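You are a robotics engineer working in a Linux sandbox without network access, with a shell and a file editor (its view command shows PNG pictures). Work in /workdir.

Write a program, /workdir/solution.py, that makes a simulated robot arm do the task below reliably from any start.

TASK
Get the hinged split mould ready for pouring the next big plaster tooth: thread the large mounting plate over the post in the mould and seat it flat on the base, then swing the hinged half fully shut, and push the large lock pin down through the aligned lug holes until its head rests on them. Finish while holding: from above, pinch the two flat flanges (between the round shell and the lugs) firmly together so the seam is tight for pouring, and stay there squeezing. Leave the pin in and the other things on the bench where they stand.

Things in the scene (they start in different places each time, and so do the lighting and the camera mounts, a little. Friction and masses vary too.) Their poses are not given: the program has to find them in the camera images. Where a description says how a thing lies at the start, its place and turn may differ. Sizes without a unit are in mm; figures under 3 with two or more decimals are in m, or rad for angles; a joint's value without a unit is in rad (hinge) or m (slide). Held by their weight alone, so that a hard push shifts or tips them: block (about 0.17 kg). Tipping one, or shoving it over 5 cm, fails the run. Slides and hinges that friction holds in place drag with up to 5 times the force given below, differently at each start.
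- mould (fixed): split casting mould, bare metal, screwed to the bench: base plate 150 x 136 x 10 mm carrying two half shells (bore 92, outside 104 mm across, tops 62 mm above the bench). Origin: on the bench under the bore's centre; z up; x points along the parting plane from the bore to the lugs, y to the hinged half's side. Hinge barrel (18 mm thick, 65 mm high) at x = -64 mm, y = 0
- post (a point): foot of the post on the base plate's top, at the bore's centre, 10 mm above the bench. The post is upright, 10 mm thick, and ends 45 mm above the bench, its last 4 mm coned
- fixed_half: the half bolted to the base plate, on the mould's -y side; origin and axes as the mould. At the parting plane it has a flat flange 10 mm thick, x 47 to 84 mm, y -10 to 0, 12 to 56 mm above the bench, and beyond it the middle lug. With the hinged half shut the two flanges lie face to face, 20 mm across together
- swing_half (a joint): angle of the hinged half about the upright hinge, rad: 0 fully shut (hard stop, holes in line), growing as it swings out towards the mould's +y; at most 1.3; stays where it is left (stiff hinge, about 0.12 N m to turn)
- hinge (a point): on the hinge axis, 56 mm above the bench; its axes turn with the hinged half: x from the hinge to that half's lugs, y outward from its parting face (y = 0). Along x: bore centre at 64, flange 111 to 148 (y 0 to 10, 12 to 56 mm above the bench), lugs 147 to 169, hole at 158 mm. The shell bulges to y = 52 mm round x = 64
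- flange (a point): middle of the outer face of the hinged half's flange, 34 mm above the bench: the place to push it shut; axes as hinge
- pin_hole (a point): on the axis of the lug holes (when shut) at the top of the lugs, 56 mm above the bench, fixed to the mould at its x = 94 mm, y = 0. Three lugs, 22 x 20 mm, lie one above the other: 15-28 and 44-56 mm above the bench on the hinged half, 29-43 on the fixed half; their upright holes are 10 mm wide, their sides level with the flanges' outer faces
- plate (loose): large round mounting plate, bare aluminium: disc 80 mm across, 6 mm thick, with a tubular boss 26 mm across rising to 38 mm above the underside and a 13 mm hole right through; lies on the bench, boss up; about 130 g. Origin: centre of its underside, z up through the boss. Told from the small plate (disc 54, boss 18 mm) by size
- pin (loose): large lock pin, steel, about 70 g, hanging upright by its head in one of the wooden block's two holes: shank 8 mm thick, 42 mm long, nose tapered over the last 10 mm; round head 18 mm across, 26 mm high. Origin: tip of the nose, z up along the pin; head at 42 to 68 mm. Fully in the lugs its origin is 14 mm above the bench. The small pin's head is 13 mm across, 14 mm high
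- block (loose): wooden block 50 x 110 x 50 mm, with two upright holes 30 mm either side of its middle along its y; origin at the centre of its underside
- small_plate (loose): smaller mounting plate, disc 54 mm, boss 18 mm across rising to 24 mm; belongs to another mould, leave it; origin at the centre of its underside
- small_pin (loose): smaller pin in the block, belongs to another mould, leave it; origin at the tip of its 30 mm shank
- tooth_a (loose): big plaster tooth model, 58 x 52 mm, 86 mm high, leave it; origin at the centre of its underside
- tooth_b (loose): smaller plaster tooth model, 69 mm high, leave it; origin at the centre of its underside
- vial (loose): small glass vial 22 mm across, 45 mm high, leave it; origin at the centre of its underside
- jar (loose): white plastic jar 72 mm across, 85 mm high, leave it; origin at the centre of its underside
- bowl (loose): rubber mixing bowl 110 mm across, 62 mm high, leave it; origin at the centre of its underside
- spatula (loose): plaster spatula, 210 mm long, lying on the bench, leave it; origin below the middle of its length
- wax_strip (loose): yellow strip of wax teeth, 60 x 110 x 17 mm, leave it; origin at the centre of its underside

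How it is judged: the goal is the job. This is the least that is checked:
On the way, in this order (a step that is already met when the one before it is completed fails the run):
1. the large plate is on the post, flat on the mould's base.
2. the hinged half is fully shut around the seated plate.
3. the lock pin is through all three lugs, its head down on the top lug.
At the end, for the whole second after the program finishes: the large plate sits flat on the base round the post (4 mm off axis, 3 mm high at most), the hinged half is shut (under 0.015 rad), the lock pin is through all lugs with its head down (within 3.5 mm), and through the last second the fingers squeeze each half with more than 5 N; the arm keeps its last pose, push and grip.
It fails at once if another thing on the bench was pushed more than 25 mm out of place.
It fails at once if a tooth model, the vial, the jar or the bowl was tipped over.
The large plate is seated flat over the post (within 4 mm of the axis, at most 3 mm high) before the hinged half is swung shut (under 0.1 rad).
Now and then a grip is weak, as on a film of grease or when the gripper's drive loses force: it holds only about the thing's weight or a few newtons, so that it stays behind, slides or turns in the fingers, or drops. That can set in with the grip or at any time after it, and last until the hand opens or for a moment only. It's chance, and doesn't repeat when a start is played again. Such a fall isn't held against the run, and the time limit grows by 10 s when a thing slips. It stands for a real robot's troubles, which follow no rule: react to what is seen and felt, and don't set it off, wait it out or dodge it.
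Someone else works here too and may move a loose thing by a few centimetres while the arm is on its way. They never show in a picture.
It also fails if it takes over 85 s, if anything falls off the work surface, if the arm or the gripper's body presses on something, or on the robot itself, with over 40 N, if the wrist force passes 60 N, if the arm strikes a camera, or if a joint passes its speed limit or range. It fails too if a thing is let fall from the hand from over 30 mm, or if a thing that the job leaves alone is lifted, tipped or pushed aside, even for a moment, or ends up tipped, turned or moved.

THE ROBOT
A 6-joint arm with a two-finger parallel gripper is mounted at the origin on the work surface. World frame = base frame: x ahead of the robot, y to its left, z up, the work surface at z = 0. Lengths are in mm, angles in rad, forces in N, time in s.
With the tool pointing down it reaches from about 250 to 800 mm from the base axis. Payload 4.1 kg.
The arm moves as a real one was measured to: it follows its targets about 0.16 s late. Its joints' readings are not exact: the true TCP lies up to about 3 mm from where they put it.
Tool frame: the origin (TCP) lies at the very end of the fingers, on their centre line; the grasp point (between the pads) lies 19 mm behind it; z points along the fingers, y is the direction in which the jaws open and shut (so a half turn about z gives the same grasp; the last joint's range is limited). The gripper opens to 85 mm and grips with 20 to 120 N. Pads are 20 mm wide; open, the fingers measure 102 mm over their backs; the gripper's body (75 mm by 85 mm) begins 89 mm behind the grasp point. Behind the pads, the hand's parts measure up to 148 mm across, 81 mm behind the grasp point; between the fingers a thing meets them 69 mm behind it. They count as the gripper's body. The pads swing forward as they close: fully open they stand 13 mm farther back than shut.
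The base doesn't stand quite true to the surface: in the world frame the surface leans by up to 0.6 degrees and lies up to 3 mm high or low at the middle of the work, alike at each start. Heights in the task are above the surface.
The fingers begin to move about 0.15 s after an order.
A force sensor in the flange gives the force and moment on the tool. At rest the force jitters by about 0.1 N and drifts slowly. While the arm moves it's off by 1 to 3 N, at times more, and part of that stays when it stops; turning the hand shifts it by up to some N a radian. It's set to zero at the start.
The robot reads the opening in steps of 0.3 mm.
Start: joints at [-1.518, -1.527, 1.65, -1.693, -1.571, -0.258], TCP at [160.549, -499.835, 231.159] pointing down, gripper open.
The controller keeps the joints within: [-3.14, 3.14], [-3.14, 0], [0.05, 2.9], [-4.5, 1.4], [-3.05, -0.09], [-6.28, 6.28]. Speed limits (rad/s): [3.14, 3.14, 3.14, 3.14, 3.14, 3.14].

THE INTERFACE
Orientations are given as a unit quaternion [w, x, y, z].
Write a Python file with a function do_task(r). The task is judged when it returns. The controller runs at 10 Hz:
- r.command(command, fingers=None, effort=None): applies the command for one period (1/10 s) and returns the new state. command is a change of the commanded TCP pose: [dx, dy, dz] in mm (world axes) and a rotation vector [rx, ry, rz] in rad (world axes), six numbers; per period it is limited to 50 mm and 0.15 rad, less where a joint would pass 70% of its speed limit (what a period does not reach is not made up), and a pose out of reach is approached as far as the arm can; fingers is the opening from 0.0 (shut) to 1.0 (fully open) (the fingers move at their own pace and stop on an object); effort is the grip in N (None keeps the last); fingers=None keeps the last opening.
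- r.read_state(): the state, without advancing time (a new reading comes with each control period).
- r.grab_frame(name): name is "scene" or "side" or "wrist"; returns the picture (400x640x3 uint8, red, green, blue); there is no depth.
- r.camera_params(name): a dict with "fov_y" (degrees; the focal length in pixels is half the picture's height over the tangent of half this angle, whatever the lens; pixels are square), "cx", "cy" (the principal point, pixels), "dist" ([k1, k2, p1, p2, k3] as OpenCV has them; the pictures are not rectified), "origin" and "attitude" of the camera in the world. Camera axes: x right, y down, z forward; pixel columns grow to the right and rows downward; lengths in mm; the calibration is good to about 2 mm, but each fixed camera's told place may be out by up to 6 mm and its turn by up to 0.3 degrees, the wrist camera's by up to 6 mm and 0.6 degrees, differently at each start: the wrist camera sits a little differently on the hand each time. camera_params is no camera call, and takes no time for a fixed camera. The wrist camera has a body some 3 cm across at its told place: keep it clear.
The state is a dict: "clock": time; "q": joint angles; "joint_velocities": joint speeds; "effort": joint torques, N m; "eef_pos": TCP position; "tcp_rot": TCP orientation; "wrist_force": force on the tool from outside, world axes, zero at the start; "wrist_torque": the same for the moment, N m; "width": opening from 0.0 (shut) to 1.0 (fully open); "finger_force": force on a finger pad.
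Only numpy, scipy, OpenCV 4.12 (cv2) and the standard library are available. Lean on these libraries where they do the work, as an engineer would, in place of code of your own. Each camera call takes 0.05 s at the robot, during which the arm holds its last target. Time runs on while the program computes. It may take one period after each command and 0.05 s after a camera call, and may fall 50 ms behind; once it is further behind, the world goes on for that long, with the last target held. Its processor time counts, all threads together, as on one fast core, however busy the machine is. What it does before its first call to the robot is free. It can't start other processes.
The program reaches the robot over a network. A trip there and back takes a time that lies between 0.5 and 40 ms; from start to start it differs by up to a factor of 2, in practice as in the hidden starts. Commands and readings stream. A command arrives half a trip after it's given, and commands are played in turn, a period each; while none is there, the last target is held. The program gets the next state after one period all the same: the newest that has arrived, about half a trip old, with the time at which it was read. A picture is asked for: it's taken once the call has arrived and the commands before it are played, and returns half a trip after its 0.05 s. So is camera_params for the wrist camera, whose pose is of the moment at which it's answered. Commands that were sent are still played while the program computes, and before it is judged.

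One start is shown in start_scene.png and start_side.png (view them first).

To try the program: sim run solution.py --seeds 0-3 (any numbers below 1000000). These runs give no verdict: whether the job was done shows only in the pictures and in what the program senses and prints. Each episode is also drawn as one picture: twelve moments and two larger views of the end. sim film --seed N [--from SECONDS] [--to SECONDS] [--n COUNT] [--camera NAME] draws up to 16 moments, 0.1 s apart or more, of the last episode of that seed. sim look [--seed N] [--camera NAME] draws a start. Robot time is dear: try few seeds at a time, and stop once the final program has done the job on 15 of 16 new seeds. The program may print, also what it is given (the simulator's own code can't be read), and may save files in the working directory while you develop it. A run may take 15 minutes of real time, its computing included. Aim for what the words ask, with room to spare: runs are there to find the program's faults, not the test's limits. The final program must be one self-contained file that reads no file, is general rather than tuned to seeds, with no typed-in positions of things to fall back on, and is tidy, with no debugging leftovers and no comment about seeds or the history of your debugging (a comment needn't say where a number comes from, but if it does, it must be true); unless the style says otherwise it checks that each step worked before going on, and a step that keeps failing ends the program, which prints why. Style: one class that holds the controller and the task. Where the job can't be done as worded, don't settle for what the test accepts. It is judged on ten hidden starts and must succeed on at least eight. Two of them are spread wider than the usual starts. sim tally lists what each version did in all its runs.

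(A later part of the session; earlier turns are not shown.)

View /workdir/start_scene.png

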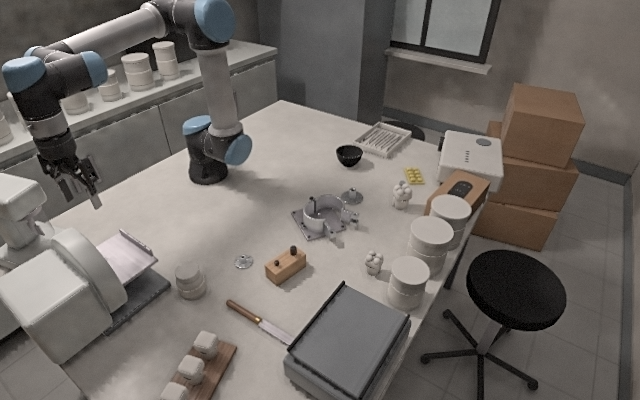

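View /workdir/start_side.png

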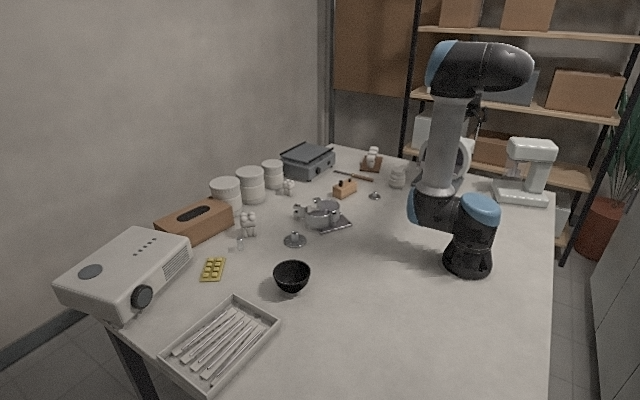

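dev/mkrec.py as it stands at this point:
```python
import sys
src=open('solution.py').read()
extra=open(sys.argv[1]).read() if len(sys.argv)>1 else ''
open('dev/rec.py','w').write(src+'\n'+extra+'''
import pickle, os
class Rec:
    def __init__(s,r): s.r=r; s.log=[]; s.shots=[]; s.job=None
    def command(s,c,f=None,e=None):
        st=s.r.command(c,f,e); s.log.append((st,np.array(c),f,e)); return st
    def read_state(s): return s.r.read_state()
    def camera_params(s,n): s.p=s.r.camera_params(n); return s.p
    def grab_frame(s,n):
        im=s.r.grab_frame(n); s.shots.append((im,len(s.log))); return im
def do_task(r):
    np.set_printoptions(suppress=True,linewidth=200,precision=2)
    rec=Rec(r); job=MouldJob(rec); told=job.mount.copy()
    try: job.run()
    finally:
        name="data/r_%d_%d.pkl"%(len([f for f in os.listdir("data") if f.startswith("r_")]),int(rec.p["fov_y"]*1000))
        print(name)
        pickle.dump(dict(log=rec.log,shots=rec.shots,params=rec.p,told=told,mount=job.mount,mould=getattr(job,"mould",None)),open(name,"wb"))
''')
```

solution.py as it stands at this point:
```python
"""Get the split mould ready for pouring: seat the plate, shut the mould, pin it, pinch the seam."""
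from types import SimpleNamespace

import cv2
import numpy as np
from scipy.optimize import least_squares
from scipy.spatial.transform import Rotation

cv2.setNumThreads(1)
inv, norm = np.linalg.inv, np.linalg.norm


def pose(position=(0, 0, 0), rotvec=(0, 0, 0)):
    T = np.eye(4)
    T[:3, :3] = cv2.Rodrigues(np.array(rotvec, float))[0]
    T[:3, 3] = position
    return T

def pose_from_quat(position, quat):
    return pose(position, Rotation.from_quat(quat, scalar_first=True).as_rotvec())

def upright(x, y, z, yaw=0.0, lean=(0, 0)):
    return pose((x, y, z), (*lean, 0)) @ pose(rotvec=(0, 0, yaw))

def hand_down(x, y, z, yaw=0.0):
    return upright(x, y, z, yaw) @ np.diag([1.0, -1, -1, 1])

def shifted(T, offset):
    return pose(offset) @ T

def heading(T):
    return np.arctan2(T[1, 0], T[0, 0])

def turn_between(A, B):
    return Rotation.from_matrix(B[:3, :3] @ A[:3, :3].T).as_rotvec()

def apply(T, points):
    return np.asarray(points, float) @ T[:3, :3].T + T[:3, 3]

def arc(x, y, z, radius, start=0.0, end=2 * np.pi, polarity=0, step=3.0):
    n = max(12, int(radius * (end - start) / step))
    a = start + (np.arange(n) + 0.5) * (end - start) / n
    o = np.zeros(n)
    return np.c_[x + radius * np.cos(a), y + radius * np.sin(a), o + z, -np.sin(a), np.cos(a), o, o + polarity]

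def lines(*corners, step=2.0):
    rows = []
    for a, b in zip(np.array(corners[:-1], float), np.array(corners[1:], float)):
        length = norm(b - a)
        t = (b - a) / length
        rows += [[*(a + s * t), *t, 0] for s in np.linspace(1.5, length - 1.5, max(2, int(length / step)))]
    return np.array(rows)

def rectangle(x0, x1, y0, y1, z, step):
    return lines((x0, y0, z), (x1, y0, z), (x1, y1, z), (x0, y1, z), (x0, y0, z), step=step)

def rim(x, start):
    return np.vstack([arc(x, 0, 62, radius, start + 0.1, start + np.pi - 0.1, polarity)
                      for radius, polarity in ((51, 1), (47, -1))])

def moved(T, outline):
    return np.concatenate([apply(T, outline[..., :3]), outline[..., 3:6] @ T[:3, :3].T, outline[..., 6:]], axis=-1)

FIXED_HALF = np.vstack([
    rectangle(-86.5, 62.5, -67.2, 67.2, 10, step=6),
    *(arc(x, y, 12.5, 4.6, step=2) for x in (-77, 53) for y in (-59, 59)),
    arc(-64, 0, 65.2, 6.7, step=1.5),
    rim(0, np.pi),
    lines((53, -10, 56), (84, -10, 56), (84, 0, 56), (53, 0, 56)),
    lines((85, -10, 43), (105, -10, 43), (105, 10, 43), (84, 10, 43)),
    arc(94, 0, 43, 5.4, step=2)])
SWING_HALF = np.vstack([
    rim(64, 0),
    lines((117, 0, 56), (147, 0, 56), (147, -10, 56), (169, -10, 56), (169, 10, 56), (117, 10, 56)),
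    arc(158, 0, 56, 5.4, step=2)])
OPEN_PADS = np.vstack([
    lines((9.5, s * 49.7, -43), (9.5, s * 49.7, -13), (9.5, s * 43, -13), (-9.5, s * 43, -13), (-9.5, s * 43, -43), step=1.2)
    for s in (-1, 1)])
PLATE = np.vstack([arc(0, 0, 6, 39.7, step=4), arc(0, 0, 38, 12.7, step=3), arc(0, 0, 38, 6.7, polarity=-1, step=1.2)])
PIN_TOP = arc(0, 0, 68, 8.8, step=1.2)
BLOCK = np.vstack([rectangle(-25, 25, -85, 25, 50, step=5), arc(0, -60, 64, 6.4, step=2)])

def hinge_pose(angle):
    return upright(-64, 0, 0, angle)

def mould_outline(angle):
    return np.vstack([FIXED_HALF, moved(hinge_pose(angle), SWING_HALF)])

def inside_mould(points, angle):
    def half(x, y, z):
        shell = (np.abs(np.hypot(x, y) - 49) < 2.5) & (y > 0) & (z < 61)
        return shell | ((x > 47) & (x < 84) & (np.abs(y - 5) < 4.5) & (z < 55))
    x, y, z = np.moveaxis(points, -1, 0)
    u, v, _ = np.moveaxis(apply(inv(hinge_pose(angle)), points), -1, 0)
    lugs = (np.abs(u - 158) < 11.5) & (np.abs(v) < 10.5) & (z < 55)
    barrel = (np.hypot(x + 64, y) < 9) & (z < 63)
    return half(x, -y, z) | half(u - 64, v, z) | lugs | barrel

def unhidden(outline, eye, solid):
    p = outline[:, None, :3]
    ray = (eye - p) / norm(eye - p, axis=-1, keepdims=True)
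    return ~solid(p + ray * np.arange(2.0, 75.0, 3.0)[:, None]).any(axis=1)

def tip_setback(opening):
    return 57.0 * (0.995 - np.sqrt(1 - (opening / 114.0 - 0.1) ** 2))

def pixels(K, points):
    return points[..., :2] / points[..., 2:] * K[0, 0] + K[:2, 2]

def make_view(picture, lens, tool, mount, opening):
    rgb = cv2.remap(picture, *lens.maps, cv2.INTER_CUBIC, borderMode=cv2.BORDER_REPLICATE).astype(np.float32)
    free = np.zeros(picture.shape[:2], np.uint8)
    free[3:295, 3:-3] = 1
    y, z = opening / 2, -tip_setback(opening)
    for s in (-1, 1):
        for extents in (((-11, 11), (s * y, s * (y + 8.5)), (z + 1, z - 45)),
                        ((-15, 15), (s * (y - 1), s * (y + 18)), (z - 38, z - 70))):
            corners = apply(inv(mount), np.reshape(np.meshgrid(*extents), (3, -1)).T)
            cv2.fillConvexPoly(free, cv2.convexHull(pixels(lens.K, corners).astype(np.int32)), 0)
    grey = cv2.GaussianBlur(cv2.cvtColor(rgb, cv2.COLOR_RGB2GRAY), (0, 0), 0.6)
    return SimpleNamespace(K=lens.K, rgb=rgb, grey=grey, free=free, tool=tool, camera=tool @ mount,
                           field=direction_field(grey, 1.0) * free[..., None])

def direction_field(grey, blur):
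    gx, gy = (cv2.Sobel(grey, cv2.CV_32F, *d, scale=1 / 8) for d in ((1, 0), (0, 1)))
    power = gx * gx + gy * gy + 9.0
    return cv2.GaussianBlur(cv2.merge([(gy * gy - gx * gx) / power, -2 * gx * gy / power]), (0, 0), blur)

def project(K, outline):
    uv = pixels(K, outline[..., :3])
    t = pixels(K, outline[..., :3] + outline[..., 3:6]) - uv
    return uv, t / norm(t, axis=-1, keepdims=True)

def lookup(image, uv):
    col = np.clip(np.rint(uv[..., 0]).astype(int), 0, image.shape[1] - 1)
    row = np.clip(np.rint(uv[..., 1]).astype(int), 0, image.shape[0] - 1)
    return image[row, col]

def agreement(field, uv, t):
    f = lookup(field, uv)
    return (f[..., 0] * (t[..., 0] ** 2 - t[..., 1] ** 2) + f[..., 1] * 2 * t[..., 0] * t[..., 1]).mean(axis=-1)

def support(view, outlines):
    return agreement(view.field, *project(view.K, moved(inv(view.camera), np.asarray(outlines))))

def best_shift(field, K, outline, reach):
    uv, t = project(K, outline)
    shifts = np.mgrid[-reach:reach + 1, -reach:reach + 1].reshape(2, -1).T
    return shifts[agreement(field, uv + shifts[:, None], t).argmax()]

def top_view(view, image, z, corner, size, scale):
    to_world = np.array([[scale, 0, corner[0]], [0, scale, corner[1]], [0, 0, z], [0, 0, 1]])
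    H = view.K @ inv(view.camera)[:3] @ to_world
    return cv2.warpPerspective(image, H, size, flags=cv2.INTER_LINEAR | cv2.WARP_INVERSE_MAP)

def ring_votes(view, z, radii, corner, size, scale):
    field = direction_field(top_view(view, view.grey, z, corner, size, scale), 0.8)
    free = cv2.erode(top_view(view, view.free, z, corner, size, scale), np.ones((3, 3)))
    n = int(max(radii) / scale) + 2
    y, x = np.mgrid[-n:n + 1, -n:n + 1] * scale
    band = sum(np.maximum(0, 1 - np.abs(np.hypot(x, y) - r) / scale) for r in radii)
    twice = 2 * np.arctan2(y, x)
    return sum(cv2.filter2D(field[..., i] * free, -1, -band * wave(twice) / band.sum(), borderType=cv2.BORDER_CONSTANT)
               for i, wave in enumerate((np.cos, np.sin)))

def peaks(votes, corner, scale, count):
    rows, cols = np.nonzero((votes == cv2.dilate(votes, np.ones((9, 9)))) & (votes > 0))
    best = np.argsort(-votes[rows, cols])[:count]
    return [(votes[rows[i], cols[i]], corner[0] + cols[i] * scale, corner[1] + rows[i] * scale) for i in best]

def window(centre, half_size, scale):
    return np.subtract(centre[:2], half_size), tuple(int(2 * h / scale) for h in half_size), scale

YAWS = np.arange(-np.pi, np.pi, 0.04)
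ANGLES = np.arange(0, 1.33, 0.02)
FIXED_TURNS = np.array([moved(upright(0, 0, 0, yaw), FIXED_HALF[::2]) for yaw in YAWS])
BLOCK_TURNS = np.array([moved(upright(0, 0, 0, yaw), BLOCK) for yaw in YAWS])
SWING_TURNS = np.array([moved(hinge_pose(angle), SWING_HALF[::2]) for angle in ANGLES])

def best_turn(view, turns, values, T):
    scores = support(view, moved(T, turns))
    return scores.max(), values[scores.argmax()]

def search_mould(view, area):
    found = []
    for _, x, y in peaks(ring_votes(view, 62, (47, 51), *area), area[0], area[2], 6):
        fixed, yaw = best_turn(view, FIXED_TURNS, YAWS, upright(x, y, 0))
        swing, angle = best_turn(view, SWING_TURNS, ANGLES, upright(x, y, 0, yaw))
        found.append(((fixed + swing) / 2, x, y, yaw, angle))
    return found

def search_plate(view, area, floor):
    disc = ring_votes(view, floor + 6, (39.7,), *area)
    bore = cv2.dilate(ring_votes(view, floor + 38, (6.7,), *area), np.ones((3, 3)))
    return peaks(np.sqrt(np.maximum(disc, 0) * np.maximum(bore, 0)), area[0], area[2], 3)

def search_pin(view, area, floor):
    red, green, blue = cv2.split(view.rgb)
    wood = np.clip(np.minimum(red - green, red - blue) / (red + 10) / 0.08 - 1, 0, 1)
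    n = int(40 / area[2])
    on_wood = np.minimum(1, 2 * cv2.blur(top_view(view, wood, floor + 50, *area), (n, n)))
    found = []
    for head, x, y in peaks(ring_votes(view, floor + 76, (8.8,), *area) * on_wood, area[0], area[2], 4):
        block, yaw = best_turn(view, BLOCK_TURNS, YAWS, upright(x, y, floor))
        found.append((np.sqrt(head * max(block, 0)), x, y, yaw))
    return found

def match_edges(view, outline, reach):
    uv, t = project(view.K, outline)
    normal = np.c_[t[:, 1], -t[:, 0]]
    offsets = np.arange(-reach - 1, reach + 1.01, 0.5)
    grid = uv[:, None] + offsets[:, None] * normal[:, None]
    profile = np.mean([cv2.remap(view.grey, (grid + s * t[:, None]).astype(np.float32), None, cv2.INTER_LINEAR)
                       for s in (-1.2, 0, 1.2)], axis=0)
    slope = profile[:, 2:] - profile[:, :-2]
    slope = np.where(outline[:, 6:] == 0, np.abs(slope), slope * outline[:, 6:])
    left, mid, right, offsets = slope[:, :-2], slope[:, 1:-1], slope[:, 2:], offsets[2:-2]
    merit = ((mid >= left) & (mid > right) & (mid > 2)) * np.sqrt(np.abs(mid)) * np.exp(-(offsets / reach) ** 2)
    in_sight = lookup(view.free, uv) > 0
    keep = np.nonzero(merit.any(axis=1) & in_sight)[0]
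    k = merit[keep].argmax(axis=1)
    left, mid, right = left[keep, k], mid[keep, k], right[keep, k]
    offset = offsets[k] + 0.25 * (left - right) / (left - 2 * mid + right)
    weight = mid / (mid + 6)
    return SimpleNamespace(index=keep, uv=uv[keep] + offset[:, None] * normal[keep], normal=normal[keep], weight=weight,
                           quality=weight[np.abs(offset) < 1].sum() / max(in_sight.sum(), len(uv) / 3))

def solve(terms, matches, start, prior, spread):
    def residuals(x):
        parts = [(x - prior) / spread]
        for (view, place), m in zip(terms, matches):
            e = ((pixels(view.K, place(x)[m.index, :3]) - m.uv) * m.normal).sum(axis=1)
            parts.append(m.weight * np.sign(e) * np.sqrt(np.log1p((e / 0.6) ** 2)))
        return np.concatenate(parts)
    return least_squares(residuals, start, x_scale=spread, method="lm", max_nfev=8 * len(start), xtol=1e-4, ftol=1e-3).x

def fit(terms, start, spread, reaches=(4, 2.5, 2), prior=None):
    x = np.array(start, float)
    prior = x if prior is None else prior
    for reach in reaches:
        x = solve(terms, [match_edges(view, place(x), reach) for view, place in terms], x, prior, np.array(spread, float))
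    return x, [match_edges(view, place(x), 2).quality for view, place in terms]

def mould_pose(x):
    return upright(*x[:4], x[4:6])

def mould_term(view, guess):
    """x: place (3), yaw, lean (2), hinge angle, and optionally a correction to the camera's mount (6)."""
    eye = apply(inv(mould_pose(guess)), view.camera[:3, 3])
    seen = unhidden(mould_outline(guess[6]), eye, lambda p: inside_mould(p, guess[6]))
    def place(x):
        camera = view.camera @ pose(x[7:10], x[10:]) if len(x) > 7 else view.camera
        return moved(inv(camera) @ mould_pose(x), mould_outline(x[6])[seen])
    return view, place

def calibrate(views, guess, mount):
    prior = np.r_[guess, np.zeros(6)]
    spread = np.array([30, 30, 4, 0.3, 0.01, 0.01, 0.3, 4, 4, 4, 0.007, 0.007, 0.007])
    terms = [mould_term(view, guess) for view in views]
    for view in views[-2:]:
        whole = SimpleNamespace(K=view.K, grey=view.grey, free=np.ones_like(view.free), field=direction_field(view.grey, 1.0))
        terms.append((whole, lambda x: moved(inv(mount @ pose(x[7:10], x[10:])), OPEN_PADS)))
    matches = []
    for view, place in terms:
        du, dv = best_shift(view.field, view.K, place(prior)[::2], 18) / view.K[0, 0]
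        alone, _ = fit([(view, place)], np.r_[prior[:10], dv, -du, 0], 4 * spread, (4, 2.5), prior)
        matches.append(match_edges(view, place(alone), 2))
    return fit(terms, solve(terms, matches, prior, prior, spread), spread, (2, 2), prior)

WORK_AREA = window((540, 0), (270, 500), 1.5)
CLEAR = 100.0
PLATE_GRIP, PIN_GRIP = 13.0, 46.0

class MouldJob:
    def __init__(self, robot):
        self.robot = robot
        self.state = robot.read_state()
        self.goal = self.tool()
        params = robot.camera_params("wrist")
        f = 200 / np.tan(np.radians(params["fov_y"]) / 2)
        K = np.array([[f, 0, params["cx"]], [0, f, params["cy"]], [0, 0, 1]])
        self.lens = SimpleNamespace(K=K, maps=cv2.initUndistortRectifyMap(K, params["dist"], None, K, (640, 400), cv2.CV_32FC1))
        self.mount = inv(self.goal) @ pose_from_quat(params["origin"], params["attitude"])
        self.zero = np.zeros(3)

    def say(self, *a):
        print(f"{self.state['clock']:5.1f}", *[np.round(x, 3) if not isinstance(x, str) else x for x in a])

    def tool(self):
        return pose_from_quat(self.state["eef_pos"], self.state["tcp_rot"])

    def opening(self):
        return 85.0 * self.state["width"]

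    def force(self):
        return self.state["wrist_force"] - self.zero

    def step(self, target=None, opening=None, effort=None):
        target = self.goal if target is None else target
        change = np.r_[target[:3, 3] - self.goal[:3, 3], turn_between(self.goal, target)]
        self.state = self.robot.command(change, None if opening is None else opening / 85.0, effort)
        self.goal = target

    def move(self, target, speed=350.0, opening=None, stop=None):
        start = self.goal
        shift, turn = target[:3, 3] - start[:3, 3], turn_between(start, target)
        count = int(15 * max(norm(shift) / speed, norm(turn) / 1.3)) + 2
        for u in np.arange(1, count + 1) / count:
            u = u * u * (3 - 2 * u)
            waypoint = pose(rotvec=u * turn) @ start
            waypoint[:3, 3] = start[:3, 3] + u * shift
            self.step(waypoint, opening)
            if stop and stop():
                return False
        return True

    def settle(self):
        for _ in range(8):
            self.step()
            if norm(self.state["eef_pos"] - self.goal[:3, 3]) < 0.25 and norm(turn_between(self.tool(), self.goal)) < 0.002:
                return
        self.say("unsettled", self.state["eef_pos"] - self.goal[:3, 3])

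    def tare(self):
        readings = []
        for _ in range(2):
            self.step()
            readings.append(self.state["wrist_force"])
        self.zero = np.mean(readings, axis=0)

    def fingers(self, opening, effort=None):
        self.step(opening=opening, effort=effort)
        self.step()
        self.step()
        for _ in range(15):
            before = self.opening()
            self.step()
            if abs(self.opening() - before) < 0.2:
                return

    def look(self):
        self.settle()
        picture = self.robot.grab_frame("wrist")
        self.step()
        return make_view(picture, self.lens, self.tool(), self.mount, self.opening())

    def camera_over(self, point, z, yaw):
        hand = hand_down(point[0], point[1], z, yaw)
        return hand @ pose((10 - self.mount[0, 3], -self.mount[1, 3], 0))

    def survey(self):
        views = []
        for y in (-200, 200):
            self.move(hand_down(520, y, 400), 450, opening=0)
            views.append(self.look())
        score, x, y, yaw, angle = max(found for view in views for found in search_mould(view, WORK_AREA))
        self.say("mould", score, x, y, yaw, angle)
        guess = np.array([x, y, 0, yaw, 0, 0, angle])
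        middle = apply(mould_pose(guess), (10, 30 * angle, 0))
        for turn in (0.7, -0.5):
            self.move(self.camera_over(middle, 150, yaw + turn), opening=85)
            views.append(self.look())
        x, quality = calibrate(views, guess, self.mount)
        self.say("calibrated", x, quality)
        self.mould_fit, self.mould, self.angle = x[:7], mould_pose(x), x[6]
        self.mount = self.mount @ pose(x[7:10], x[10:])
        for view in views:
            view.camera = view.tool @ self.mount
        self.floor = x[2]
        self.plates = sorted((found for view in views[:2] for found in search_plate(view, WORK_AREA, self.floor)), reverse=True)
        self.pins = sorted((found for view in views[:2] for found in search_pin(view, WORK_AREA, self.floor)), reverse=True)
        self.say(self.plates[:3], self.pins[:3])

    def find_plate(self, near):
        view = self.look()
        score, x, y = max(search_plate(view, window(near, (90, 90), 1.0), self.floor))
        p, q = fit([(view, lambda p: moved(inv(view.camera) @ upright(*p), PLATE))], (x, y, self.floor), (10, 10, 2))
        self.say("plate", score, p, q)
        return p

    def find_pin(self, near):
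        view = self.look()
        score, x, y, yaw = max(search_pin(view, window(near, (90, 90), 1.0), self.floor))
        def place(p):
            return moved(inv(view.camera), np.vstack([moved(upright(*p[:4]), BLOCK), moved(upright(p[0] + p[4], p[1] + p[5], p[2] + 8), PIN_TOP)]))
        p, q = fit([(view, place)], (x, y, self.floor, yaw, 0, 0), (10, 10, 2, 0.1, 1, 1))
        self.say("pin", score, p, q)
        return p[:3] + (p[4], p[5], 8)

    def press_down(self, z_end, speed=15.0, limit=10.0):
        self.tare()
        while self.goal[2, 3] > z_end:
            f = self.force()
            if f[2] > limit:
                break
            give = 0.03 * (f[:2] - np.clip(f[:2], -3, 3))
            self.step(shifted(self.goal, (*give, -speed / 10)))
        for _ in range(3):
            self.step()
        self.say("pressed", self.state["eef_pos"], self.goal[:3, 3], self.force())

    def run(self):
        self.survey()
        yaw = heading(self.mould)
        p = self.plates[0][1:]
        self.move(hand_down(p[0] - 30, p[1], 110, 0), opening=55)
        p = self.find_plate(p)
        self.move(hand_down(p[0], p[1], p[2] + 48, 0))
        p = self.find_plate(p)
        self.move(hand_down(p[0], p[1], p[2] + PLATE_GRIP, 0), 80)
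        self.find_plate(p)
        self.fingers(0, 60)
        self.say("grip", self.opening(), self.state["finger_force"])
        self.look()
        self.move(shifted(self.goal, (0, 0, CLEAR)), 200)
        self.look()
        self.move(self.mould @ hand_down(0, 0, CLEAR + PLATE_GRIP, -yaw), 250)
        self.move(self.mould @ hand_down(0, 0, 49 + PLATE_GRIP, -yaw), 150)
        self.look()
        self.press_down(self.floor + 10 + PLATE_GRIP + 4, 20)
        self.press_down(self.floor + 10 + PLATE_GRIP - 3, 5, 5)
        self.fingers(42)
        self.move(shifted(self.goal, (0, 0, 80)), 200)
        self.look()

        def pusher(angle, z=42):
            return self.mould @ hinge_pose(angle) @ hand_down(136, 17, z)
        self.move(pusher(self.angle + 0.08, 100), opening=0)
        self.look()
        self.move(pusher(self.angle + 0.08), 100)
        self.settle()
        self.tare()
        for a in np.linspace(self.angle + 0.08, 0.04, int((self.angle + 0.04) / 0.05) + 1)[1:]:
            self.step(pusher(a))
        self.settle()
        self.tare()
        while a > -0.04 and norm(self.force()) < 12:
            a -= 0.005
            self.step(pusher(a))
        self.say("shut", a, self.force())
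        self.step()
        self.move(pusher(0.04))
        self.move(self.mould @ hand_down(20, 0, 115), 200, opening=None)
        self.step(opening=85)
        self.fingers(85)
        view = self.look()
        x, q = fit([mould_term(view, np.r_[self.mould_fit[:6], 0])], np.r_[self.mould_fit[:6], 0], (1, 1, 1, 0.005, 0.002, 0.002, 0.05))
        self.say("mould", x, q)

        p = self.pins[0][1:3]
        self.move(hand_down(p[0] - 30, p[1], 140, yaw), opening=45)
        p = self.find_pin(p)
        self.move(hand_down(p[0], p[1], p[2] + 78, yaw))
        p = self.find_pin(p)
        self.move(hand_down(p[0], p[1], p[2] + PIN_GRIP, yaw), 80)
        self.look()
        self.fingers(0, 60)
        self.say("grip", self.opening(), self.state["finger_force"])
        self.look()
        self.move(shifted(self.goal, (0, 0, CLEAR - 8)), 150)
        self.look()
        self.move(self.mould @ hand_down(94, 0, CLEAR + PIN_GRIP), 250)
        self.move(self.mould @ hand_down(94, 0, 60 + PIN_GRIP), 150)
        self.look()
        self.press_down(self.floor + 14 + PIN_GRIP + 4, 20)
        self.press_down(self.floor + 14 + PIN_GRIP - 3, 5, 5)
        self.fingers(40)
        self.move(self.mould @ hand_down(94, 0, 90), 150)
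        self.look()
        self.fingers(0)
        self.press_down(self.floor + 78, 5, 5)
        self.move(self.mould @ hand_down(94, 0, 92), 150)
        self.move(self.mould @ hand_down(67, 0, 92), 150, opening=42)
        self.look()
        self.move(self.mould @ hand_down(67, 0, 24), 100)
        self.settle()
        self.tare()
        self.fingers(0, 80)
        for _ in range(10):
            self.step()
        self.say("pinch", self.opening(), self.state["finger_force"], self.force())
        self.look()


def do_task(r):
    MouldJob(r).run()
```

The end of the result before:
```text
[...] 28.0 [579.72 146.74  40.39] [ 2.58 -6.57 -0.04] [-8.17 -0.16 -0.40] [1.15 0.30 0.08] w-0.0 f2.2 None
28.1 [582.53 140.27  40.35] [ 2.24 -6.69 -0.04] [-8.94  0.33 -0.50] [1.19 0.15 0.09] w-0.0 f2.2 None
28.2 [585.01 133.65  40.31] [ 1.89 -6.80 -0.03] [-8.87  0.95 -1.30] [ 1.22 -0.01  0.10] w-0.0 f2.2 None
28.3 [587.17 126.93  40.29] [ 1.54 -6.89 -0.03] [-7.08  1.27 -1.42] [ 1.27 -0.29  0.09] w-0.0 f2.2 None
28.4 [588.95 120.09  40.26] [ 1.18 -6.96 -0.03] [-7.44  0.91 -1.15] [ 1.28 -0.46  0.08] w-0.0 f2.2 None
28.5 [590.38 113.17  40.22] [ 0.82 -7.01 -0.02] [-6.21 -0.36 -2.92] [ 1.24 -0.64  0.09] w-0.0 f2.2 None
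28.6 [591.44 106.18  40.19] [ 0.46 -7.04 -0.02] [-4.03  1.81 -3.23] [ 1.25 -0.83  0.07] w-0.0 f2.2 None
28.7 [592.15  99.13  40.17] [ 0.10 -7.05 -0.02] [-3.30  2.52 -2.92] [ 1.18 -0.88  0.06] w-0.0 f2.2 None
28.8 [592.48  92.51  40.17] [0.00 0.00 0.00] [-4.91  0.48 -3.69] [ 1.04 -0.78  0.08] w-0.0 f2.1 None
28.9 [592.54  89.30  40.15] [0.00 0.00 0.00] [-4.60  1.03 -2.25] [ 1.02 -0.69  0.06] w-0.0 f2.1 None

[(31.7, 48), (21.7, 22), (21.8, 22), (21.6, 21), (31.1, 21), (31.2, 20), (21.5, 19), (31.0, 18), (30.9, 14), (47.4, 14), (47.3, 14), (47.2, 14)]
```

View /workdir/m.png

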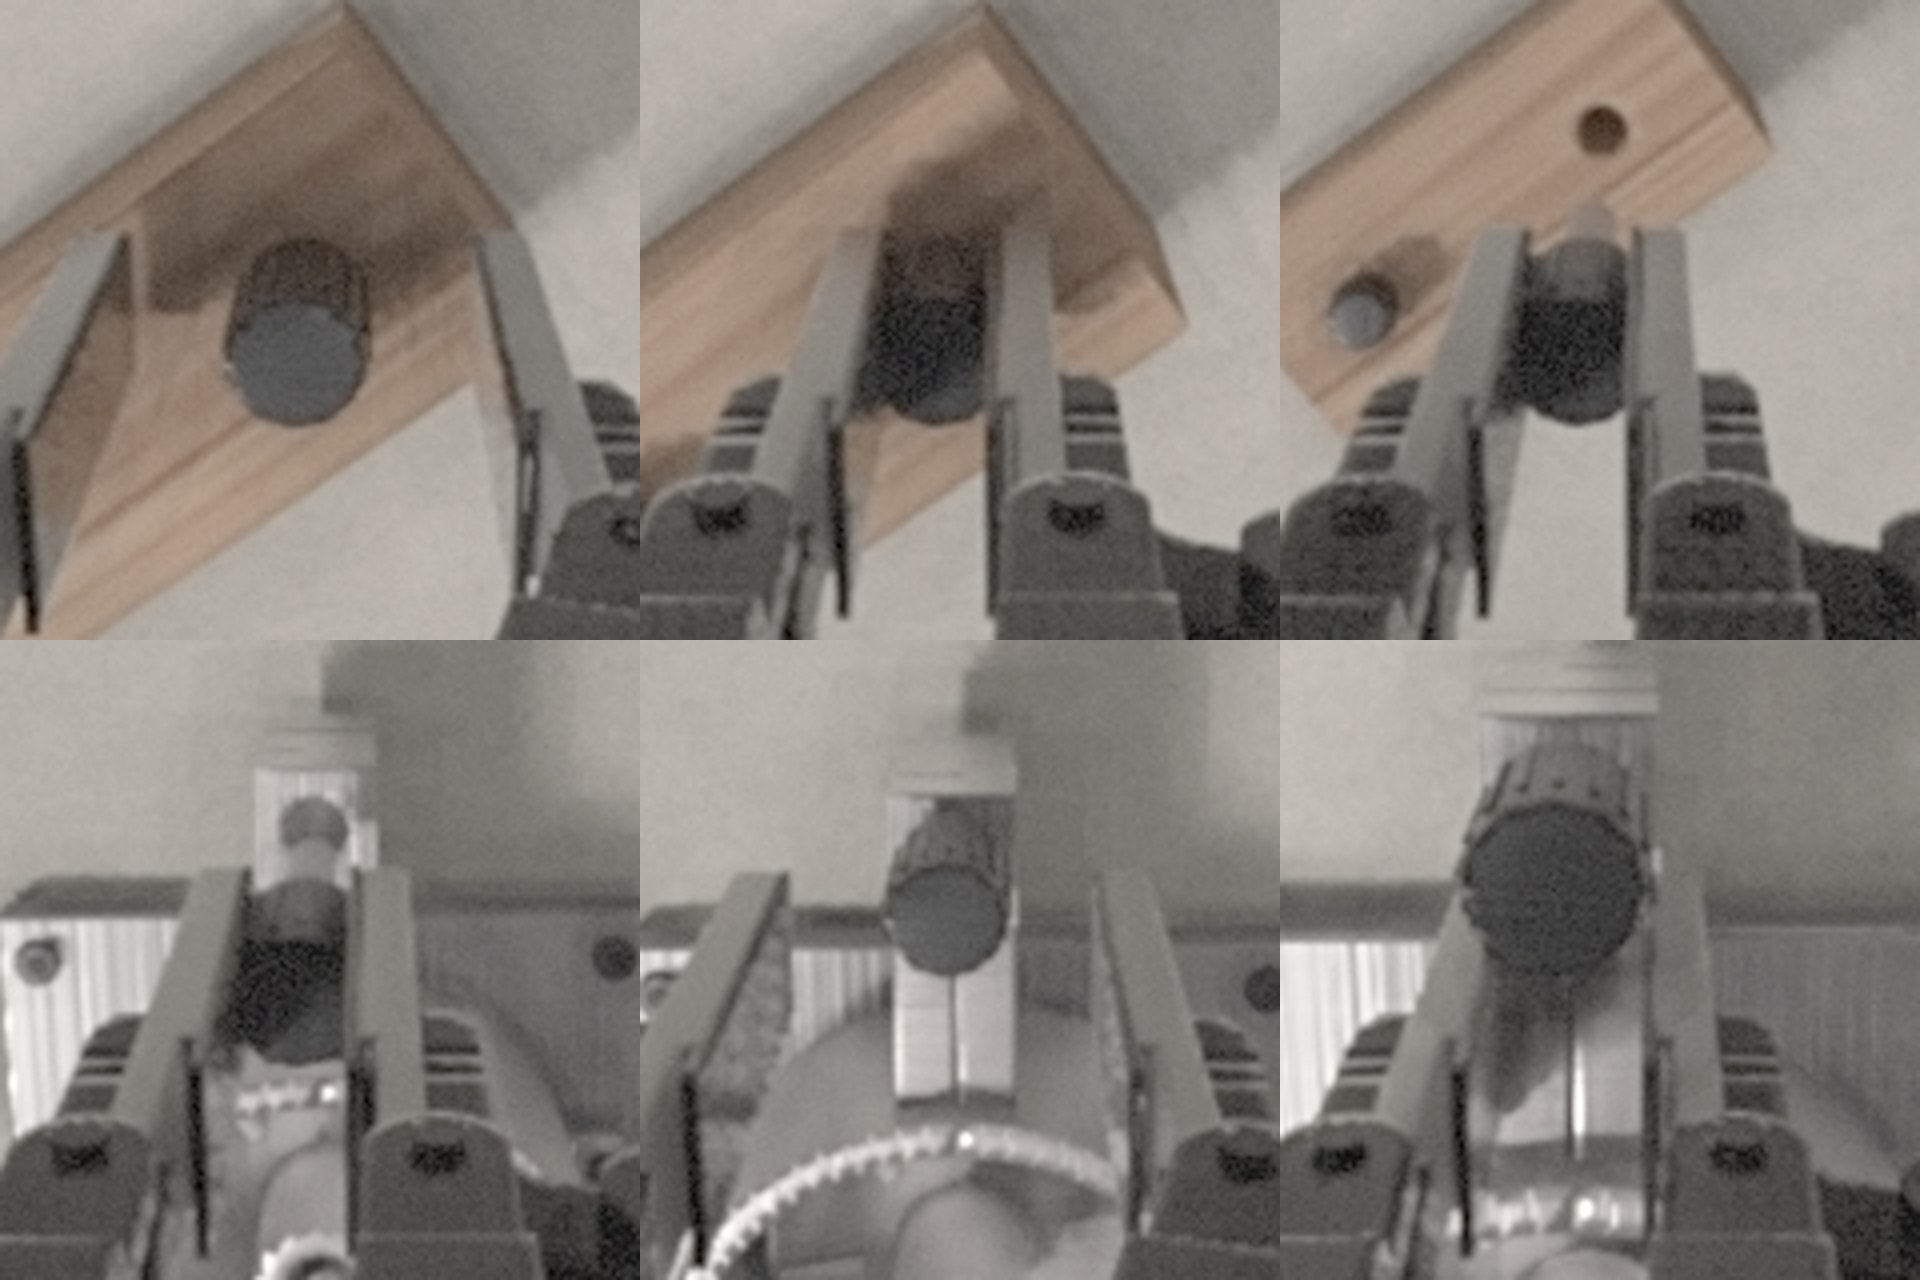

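```bash
cd /workdir; python3 - <<'E'
s=open('solution.py').read()
head=s[:s.index('WORK_AREA =')]
open('dev/head.py','w').write(head)
E
cat > dev/body.py <<'E'
WORK_AREA = window((540, 0), (270, 500), 1.5)
CLEAR = 95.0
PLATE_KIND = SimpleNamespace(name="plate", top=38.0, grip=13.0, across=26.0, opening=46.0, entry=45.0, seat=10.0, site=(0.0, 0.0))
PIN_KIND = SimpleNamespace(name="pin", top=68.0, grip=45.5, across=18.0, opening=42.0, entry=56.0, seat=14.0, site=(94.0, 0.0))
PIN_BACK = arc(0, 0, 68, 8.8, np.pi - 0.9, np.pi + 0.9, step=1.0)


def clearest_yaw(view, place, preferred):
    corner, size, scale = area = window(place, (110, 110), 1.5)
    grey = cv2.GaussianBlur(top_view(view, view.grey, place[2], *area), (0, 0), 1.0)
    slope = np.hypot(*np.gradient(grey))
    free = cv2.erode(top_view(view, view.free, place[2], *area), np.ones((7, 7)))
    busy = np.where(free, np.clip(slope / 3 - 0.3, 0, 1), 0.08)
    along, across = np.meshgrid(np.r_[-100:-48:2, 50:102:2], np.arange(-30, 31, 2))
    strip = np.c_[across.ravel(), along.ravel(), np.zeros(along.size)]
    def cost(turn):
        cells = (apply(upright(*place, preferred + turn), strip)[:, :2] - corner) / scale
        return np.average(lookup(busy, cells), weights=np.abs(strip[:, 1]) ** -2) + 0.015 * abs(turn)
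    return preferred + min(np.linspace(-1.5, 1.5, 21), key=cost)


class MouldJob:
    def __init__(self, robot):
        self.robot = robot
        self.state = robot.read_state()
        self.goal = self.tool()
        params = robot.camera_params("wrist")
        f = 200 / np.tan(np.radians(params["fov_y"]) / 2)
        K = np.array([[f, 0, params["cx"]], [0, f, params["cy"]], [0, 0, 1]])
        self.lens = SimpleNamespace(K=K, maps=cv2.initUndistortRectifyMap(K, params["dist"], None, K, (640, 400), cv2.CV_32FC1))
        self.mount = inv(self.goal) @ pose_from_quat(params["origin"], params["attitude"])
        self.zero = np.zeros(3)

    def say(self, *a):
        print(f"{self.state['clock']:5.1f}", *[np.round(x, 3) if not isinstance(x, str) else x for x in a])

    def tool(self):
        return pose_from_quat(self.state["eef_pos"], self.state["tcp_rot"])

    def opening(self):
        return 85.0 * self.state["width"]

    def force(self):
        return self.state["wrist_force"] - self.zero

    def step(self, target=None, opening=None, effort=None):
        target = self.goal if target is None else target
        change = np.r_[target[:3, 3] - self.goal[:3, 3], turn_between(self.goal, target)]
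        self.state = self.robot.command(change, None if opening is None else opening / 85.0, effort)
        self.goal = target

    def move(self, target, speed=350.0, opening=None, stop=None):
        start = self.goal
        shift, turn = target[:3, 3] - start[:3, 3], turn_between(start, target)
        count = int(15 * max(norm(shift) / speed, norm(turn) / 1.3)) + 2
        for u in np.arange(1, count + 1) / count:
            u = u * u * (3 - 2 * u)
            waypoint = pose(rotvec=u * turn) @ start
            waypoint[:3, 3] = start[:3, 3] + u * shift
            self.step(waypoint, opening)
            if stop and stop():
                return False
        return True

    def rise(self, z, speed=250.0, **options):
        return self.move(shifted(self.goal, (0, 0, max(0, z - self.goal[2, 3]))), speed, **options)

    def settle(self):
        for _ in range(8):
            before = self.tool()
            self.step()
            if norm(self.state["eef_pos"] - before[:3, 3]) < 0.6 and norm(turn_between(self.tool(), before)) < 0.003:
                return

    def tare(self):
        self.zero = self.state["wrist_force"]

    def fingers(self, opening, effort=None):
        self.step(opening=opening, effort=effort)
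        self.step()
        for _ in range(15):
            before = self.opening()
            self.step()
            if abs(self.opening() - before) < 0.5 or abs(self.opening() - opening) < 1:
                return

    def snap(self):
        picture = self.robot.grab_frame("wrist")
        self.step()
        squeeze = 0.07 * self.state["finger_force"]
        return make_view(picture, self.lens, self.tool(), self.mount, self.opening() + squeeze)

    def look(self):
        self.settle()
        return self.snap()

    def camera_over(self, point, z, yaw):
        hand = hand_down(point[0], point[1], z, yaw)
        return hand @ pose((10 - self.mount[0, 3], -self.mount[1, 3], 0))

    def survey(self):
        views = []
        for y in (-200, 200):
            self.move(hand_down(520, y, 400), 450, opening=0)
            views.append(self.look())
        score, x, y, yaw, angle = max(found for view in views for found in search_mould(view, WORK_AREA))
        self.say("mould", score, x, y, yaw, angle)
        guess = np.array([x, y, 0, yaw, 0, 0, angle])
        middle = apply(mould_pose(guess), (10, 30 * angle, 0))
        for turn in (0.7, -0.4):
            self.move(self.camera_over(middle, 150, yaw + turn), opening=85)
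            views.append(self.look())
        x, quality = calibrate(views, guess, self.mount)
        self.say("calibrated", x[:7], x[7:10], np.degrees(x[10:]), quality)
        self.mould_fit, self.mould, self.angle = x[:7], mould_pose(x), x[6]
        self.mount = self.mount @ pose(x[7:10], x[10:])
        for view in views:
            view.camera = view.tool @ self.mount
        self.floor = x[2]
        self.plates = sorted((found for view in views[:2] for found in search_plate(view, WORK_AREA, self.floor)), reverse=True)
        self.pins = sorted((found for view in views[:2] for found in search_pin(view, WORK_AREA, self.floor)), reverse=True)
        self.say(np.ravel(self.plates[:3]), np.ravel(self.pins[:3]))

    def measure_mould(self, view, angle):
        guess = np.r_[self.mould_fit[:6], angle]
        x, (quality,) = fit([mould_term(view, guess)], guess, (1, 1, 0.5, 0.005, 0.001, 0.001, 0.05))
        self.say("mould", x[:3] - guess[:3], "angle", x[6], quality)
        return x

    def measure_plate(self, view, near, reach):
        found = search_plate(view, window(near, (reach + 45, reach + 45), 1.0), near[2])
        if not found:
            return None
        score, x, y = max(found)
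        p, (quality,) = fit([(view, lambda p: moved(inv(view.camera) @ upright(*p), PLATE))], (x, y, near[2]), (10, 10, 1))
        self.say("plate", score, p, quality)
        return p if score > 0.4 and quality > 0.3 else None

    def measure_pin(self, view, near, reach):
        found = search_pin(view, window(near, (reach + 25, reach + 25), 0.8), near[2] - 8)
        if not found:
            return None
        score, x, y, yaw = max(found)
        def place(p):
            parts = moved(upright(p[0] + p[4], p[1] + p[5], p[2] - 8, p[3]), BLOCK), moved(upright(*p[:3]), PIN_TOP)
            return moved(inv(view.camera), np.vstack(parts))
        p, (quality,) = fit([(view, place)], (x, y, near[2], yaw, 0, 0), (10, 10, 1, 0.1, 1, 1))
        self.say("pin", score, sorted(f[0] for f in found), p, quality)
        return p[:3] if score > 0.25 and quality > 0.25 else None

    def measure_held(self, kind, held):
        """Pose of the thing in the hand, and how far it has slid."""
        view = self.snap()
        outline = PLATE if kind is PLATE_KIND else PIN_BACK
        def in_hand(p):
            return pose((p[1], p[2], p[0]), (0, p[3], 0)) @ held
        slides = np.arange(-4, 24, 0.5)
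        scores = support(view, [moved(view.tool @ in_hand((s, 0, 0, 0)), outline) for s in slides])
        spread = (5, 1, 0.5, 0.05) if kind is PLATE_KIND else (5, 0.01, 0.01, 0.0001)
        p, (quality,) = fit([(view, lambda p: moved(inv(self.mount) @ in_hand(p), outline))], (slides[scores.argmax()], 0, 0, 0), spread, (3, 2))
        self.say("held", scores.max(), p, quality, self.opening(), self.state["finger_force"])
        return in_hand(p), p[0]

    def pick(self, kind, measure, place, yaw):
        """Returns the thing's pose in the hand, or None."""
        for height, speed in ((kind.top + 10, 250), (kind.grip, 80)):
            for _ in range(3):
                self.move(hand_down(*place[:2], place[2] + height, yaw), speed, kind.opening)
                seen = measure(self.look(), place, 50)
                if seen is None:
                    return None
                place, shift = seen, norm((seen - place)[:2])
                if shift < 2.5:
                    break
                if height == kind.grip:
                    return None
        self.fingers(0, 35)
        self.say("grip", self.opening(), self.state["finger_force"])
        if abs(self.opening() + 2 - kind.across) > 4:
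            return None
        held = inv(self.tool()) @ upright(*place, yaw)
        held[1, 3] = 0
        return held

    def press_down(self, z_end, speed, limit):
        while self.goal[2, 3] > z_end + 0.01:
            f = self.force()
            if f[2] > limit:
                self.step(shifted(self.goal, (0, 0, self.state["eef_pos"][2] - self.goal[2, 3])))
                return False
            give = 0.04 * (f[:2] - np.clip(f[:2], -2.5, 2.5))
            self.step(shifted(self.goal, (*give, max(-speed / 10, z_end - self.goal[2, 3]))))
        return True

    def deliver(self, kind, held, yaw):
        def lost():
            return self.opening() < kind.across - 9
        base = (self.goal @ held)[2, 3]
        self.rise(self.goal[2, 3] + 20, 100, stop=lost)
        self.step()
        now, slid = self.measure_held(kind, held)
        if lost() or slid > 4:
            self.say("SLIP at lift")
            return False
        def over(z, held):
            return shifted(hand := self.mould @ hand_down(*kind.site, 0, yaw - heading(self.mould)), apply(self.mould, (*kind.site, z)) - (hand @ held)[:3, 3])
        if not (self.rise(CLEAR + kind.grip, stop=lost) and self.move(over(CLEAR, held), 250, stop=lost)
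                and self.move(over(kind.entry + 20, held), 200, stop=lost)):
            self.say("SLIP lost")
            return False
        now, slid = self.measure_held(kind, held)
        if lost():
            self.say("SLIP lost above")
            return False
        self.move(over(kind.entry + 2, now), 100)
        self.settle()
        self.tare()
        z = over(kind.seat, now)[2, 3]
        ok = self.press_down(over(kind.entry - 7, now)[2, 3], 10, 6) and self.press_down(z + 4, 28, 8) and self.press_down(z - 4, 6, 4)
        self.say("pressed", self.state["eef_pos"] - over(kind.seat, now)[:3, 3], self.force())
        self.fingers(kind.opening - 4)
        return True

    def seat_plate(self):
        place = np.array([*self.plates[0][1:], self.floor])
        for _ in range(3):
            self.rise(110)
            self.move(self.camera_over(place, 140, 0), opening=85)
            view = self.look()
            place = self.measure_plate(view, place, 100)
            yaw = clearest_yaw(view, place, 0.0)
            self.say("yaw", yaw)
            self.move(hand_down(*place[:2], 100, yaw), opening=PLATE_KIND.opening)
            held = self.pick(PLATE_KIND, self.measure_plate, place, yaw)
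            if held is not None and self.deliver(PLATE_KIND, held, yaw):
                self.rise(100)
                view = self.look()
                self.measure_plate(view, apply(self.mould, (0, 0, 10)), 10)
                self.angle = self.measure_mould(view, self.angle)[6]
                return
            self.fingers(PLATE_KIND.opening)

    def shut_mould(self):
        def pusher(angle, z=42):
            return self.mould @ hinge_pose(angle) @ hand_down(137, 17, z)
        angle = self.angle + 0.045
        self.move(pusher(angle, 95), opening=0)
        self.move(pusher(angle, 64), 200)
        self.move(pusher(angle), 80)
        self.step()
        self.tare()
        while angle > 0.015:
            angle = max(angle - min(0.06, 0.4 * angle), 0.015)
            self.step(pusher(angle))
        self.step()
        self.tare()
        while angle > -0.05 and self.force() @ self.mould[:3, 1] < 6:
            angle -= 0.005
            self.step(pusher(angle))
        self.say("shut", angle, self.force())
        self.move(pusher(0.03))
        self.rise(85)
        self.move(self.mould @ hand_down(35, 0, 105), opening=85)
        x = self.measure_mould(self.look(), 0)
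        self.mould = mould_pose(x)

    def pin_mould(self):
        yaw = heading(self.mould)
        place = np.array([*self.pins[0][1:3], self.floor + 8])
        for _ in range(3):
            self.rise(110)
            self.move(self.camera_over(place, 130, yaw), opening=85)
            place = self.measure_pin(self.look(), place, 100)
            held = self.pick(PIN_KIND, self.measure_pin, place, yaw)
            if held is not None and self.deliver(PIN_KIND, held, yaw):
                break
            self.fingers(PIN_KIND.opening)
        self.move(self.mould @ hand_down(94, 0, 87), 150)
        self.fingers(0)
        self.tare()
        self.press_down(self.floor + 77, 7, 5)
        self.say("head", apply(inv(self.mould), self.state["eef_pos"]), self.force())

    def pinch(self):
        self.rise(self.floor + 90)
        self.move(self.mould @ hand_down(66, 0, 88), 150, opening=38)
        self.move(self.mould @ hand_down(66, 0, 24), 100)
        self.settle()
        self.tare()
        self.fingers(0, 80)
        for _ in range(10):
            self.step()
        self.say("pinch", self.opening(), self.state["finger_force"], self.force())

    def run(self):
        self.survey()
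        self.seat_plate()
        self.shut_mould()
        self.pin_mould()
        self.pinch()


def do_task(r):
    MouldJob(r).run()
E
cat dev/head.py dev/body.py > solution.py; python3 dev/mkrec.py; time sim run dev/rec.py --seeds 7-10
```

```text
seed 7: ran (49.88 s, 0.57 s of it while the program computed)
  peaks (forces smoothed over 0.04 s; joint_speed as a share of its limit): {'wrist_N': 12.49, 'joint_speed': 0.41}
  printed:
      4.4 mould 0.564 622.5 50.5 -0.462 0.66
      8.5 calibrated [622.03  48.22  -2.62  -0.49   0.     0.02   0.68] [2.04 0.24 1.58] [ 0.21 -0.17  0.22] [0.65 0.63 0.57 0.62 0.76 0.68]
      8.5 [   0.56  364.5  -287.      0.55  367.5  -285.5     0.37  546.   -135.5 ] [   0.58  576.   -179.     -2.7     0.47  577.5  -177.5    -2.66    0.46  550.5  -128.      0.42]
     12.0 plate 0.705 [ 366.69 -284.78   -3.99] 0.588
     12.0 yaw 1.2
     14.6 plate 0.473 [ 366.06 -285.25   -3.92] 0.401
     15.8 plate 0.405 [ 365.81 -285.12   -3.73] 0.403
     16.3 grip 24.122 35.205
     17.1 held 0.269 [-4.25  0.69 -0.15 -0.04] 0.378 24.122 34.547
     20.9 held 0.417 [-2.51  0.28 -0.31 -0.02] 0.517 24.122 34.538
     24.4 pressed [ 0.84 -0.12  0.24] [-4.45  0.32  9.68]
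     25.9 plate 0.817 [623.37  48.16   6.96] 0.694
     25.9 mould [-0.09 -0.08  0.39] angle 0.682 0.618
     30.5 shut -0.015 [ 3.79  5.51 -1.48]
     32.0 mould [-0.29  0.35  0.54] angle -0.003 0.584
     33.8 pin 0.545 [0.13 0.18 0.28 0.55] [ 576.21 -178.08    5.74   -2.69    0.31    0.63] 0.508
     35.0 pin 0.23 [0.12 0.14 0.22 0.23] [ 580.72 -182.11    5.69   -2.66    0.06   -0.74] 0.325
     36.6 pin 0.556 [0.13 0.17 0.25 0.56] [ 576.27 -177.87    5.58   -2.69    0.24    0.56] 0.503
     37.7 pin 0.228 [0.12 0.12 0.13 0.23] [ 576.28 -178.19    5.29   -2.7    -0.29    0.45] 0.443
     39.3 pin 0.57 [0.14 0.2  0.26 0.57] [ 576.21 -177.84    5.49   -2.69    0.22    0.52] 0.514
     40.5 pin 0.235 [0.12 0.13 0.14 0.23] [ 576.22 -178.14    5.15   -2.7    -0.34    0.35] 0.446
     45.1 head [94.12  0.04 78.34] [ 1.14 -0.08  0.31]
     48.6 pinch 16.275 81.583 [-6.45 -3.12  8.04]
    data/r_2_57432.pkl
seed 8: ran (51.18 s, 0.47 s of it while the program computed)
  peaks (forces smoothed over 0.04 s; joint_speed as a share of its limit): {'wrist_N': 14.14, 'joint_speed': 0.41}; upsets: ['plate was moved 16 mm at 9.7 s']
  printed:
      4.4 mould 0.587 529.5 -18.5 0.058 1.02
      8.7 calibrated [532.2  -18.14  -2.15   0.08   0.01   0.01   1.02] [ 2.34 -1.34  1.23] [ 0.04 -0.25 -0.42] [0.57 0.71 0.65 0.62 0.79 0.79]
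      8.7 [  0.66 540.   197.5    0.56 541.5  197.5    0.39 654.   434.5 ] [   0.6   558.   -293.     -2.82    0.47  543.   -234.5     0.26    0.29  540.   -222.5     0.18]
     10.7 plate 0.724 [547.23 207.09  -2.99] 0.599
     10.7 yaw -1.35
     13.4 plate 0.517 [546.79 207.13  -2.84] 0.523
     14.7 plate 0.413 [546.71 207.33  -2.74] 0.427
     15.2 grip 23.541 37.25
     16.0 held 0.294 [-1.55  0.39  0.41 -0.03] 0.393 23.541 36.736
     18.6 held 0.368 [-3.17  1.5   0.09 -0.01] 0.443 23.541 36.724
     21.9 pressed [ 0.93 -0.56  1.8 ] [-2.4   0.08 14.48]
     23.4 plate 0.753 [532.56 -17.93   8.2 ] 0.634
     23.4 mould [-0.24  0.39  0.24] angle 1.027 0.582
     30.2 shut -0.015 [-2.12  6.17  3.09]
     31.7 mould [-0.28 -0.06  0.19] angle -0.002 0.554
     33.7 pin 0.502 [0.14 0.15 0.29 0.5 ] [ 556.9  -294.48    4.79   -2.85   -1.43   -0.54] 0.446
     34.9 pin 0.364 [0.15 0.19 0.25 0.36] [ 556.45 -294.44    4.16   -2.82   -0.98   -1.03] 0.491
     36.1 pin 0.366 [0.09 0.17 0.22 0.37] [ 556.55 -294.46    4.87   -2.81   -0.73   -0.16] 0.507
     36.6 grip 15.113 36.151
     37.4 held 0.684 [ 0.35 -0.   -0.   -0.  ] 0.873 15.113 35.984
     40.4 held 0.585 [ 0.43 -0.    0.    0.  ] 0.767 15.113 35.969
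     44.3 pressed [ 0.63 -0.49 -0.9 ] [-1.44  0.56  8.39]
     46.4 head [94.42 -0.16 83.41] [-0.24  0.82  9.63]
     49.9 pinch 16.275 80.981 [-4.42  2.64  7.83]
    data/r_3_57432.pkl
seed 9: ran (50.79 s, 0.39 s of it while the program computed)
  peaks (forces smoothed over 0.04 s; joint_speed as a share of its limit): {'wrist_N': 15.34, 'joint_speed': 0.48}; upsets: ['plate was moved 22 mm at 10.0 s']
  printed:
      4.4 mould 0.646 579.0 -17.0 0.498 0.92
      8.6 calibrated [575.52 -12.57  -1.62   0.49   0.     0.01   0.93] [-2.54 -1.08  2.08] [-0.41 -0.09 -0.04] [0.71 0.62 0.59 0.63 0.62 0.78]
      8.6 [   0.7   384.   -198.5     0.4   693.    431.5     0.39  610.5  -167.  ] [   0.58  622.5  -218.     -2.98    0.55  622.5  -215.     -2.98    0.53  612.   -146.      0.14]
     11.1 plate 0.677 [ 365.77 -208.22   -1.98] 0.548
     11.1 yaw -0.45
     12.9 plate 0.511 [ 365.49 -207.68   -1.86] 0.549
     14.1 plate 0.434 [ 365.33 -207.73   -1.46] 0.52
     14.6 grip 23.251 35.836
     15.4 held 0.295 [ 0.49  0.13  0.07 -0.  ] 0.407 23.251 35.247
     18.5 held 0.295 [ 1.9  -0.47 -0.02 -0.02] 0.399 23.251 35.246
     22.4 pressed [-0.46  0.17 -3.1 ] [-10.22   3.41  13.71]
     23.8 plate 0.706 [576.03 -13.03   7.19] 0.561
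     23.8 mould [-0.17 -0.18  0.55] angle 0.93 0.599
     29.9 shut -0.015 [-5.03  4.11  3.75]
     31.4 mould [-0.36 -0.24  0.09] angle -0.002 0.596
     33.4 pin 0.554 [0.13 0.24 0.41 0.55] [ 623.01 -216.98    5.79   -2.97   -0.7    -0.1 ] 0.503
     34.5 pin 0.545 [0.23 0.26 0.28 0.55] [ 623.07 -216.69    4.76   -2.96   -1.06   -0.07] 0.441
     35.8 pin 0.469 [0.17 0.22 0.25 0.47] [ 622.26 -216.87    3.5    -2.96   -1.31    1.01] 0.502
     36.3 grip 15.113 36.114
     37.0 held 0.807 [ 0.1  0.  -0.  -0. ] 0.875 15.113 35.912
     39.8 held 0.724 [ 0.16  0.   -0.   -0.  ] 0.771 15.113 35.906
     43.9 pressed [ 0.78 -0.11 -1.99] [-1.82  0.26  8.05]
     46.0 head [94.23 -0.17 83.17] [-1.82 -0.52  7.56]
     49.5 pinch 16.275 81.305 [-2.77 -1.27  6.11]
    data/r_4_57432.pkl
seed 10: ran (47.78 s, 0.53 s of it while the program computed)
  peaks (forces smoothed over 0.04 s; joint_speed as a share of its limit): {'wrist_N': 14.77, 'joint_speed': 0.4}
  printed:
      4.4 mould 0.475 556.5 -101.0 -0.542 0.8
      8.9 calibrated [ 555.39 -111.07   -2.7    -0.54    0.01    0.01    0.81] [ 3.09 -2.52 -3.39] [-0.08  0.22  0.17] [0.68 0.65 0.61 0.65 0.8  0.83]
      8.9 [  0.65 600.   277.     0.41 639.   436.     0.35 651.   416.5 ] [   0.61  666.   -237.5    -0.14    0.52  657.   -294.5     3.02    0.3   666.   -236.     -0.14]
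     11.6 plate 0.743 [600.39 274.19  -3.65] 0.586
     11.6 yaw -0.3
     13.1 plate 0.704 [599.73 274.33  -3.05] 0.474
     14.4 plate 0.573 [600.24 274.85  -2.69] 0.43
     14.9 grip 23.251 37.245
     15.7 held 0.4 [ 3.78 -0.33  0.    0.03] 0.376 23.251 36.916
     19.3 held 0.341 [ 1.65 -0.75 -0.24 -0.01] 0.476 23.251 36.909
     23.1 pressed [ 0.08 -0.1  -2.49] [-8.95  4.45 13.73]
     24.6 plate 0.813 [ 556.57 -111.7     7.21] 0.702
     24.6 mould [-0.22  0.27  0.2 ] angle 0.81 0.63
     29.1 shut -0.02 [ 5.86  7.62 -1.14]
     30.6 mould [-0.2   0.38  0.45] angle -0.005 0.677
     31.8 pin 0.512 [0.16 0.25 0.27 0.51] [ 667.03 -237.7     5.5    -0.15   -0.45    0.44] 0.483
     33.0 pin 0.521 [0.16 0.17 0.32 0.52] [ 667.33 -237.82    5.42   -0.13   -0.67    0.52] 0.476
     34.2 pin 0.444 [0.16 0.23 0.3  0.44] [ 667.23 -237.83    5.7    -0.13   -0.5     0.61] 0.444
     34.7 grip 15.113 36.147
     35.5 held 0.495 [ 0.8 -0.   0.   0. ] 0.674 15.113 36.067
     37.2 held 0.477 [ 1.11 -0.    0.    0.  ] 0.871 15.113 35.982
     40.9 pressed [ 0.78 -0.51  0.39] [-1.32  0.41  9.04]
     43.0 head [94.54  0.05 83.7 ] [-2.17  1.18 12.19]
     46.5 pinch 16.275 81.471 [-6.06 -1.3   8.36]
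    data/r_1_57432.pkl
seed 7 drawn, picture: /workdir/pics/film_13_7.png
seed 8 drawn, picture: /workdir/pics/film_13_8.png
seed 9 drawn, picture: /workdir/pics/film_13_9.png
seed 10 drawn, picture: /workdir/pics/film_13_10.png
4 run

real	2m50.600s
user	0m0.043s
sys	0m0.021s
```

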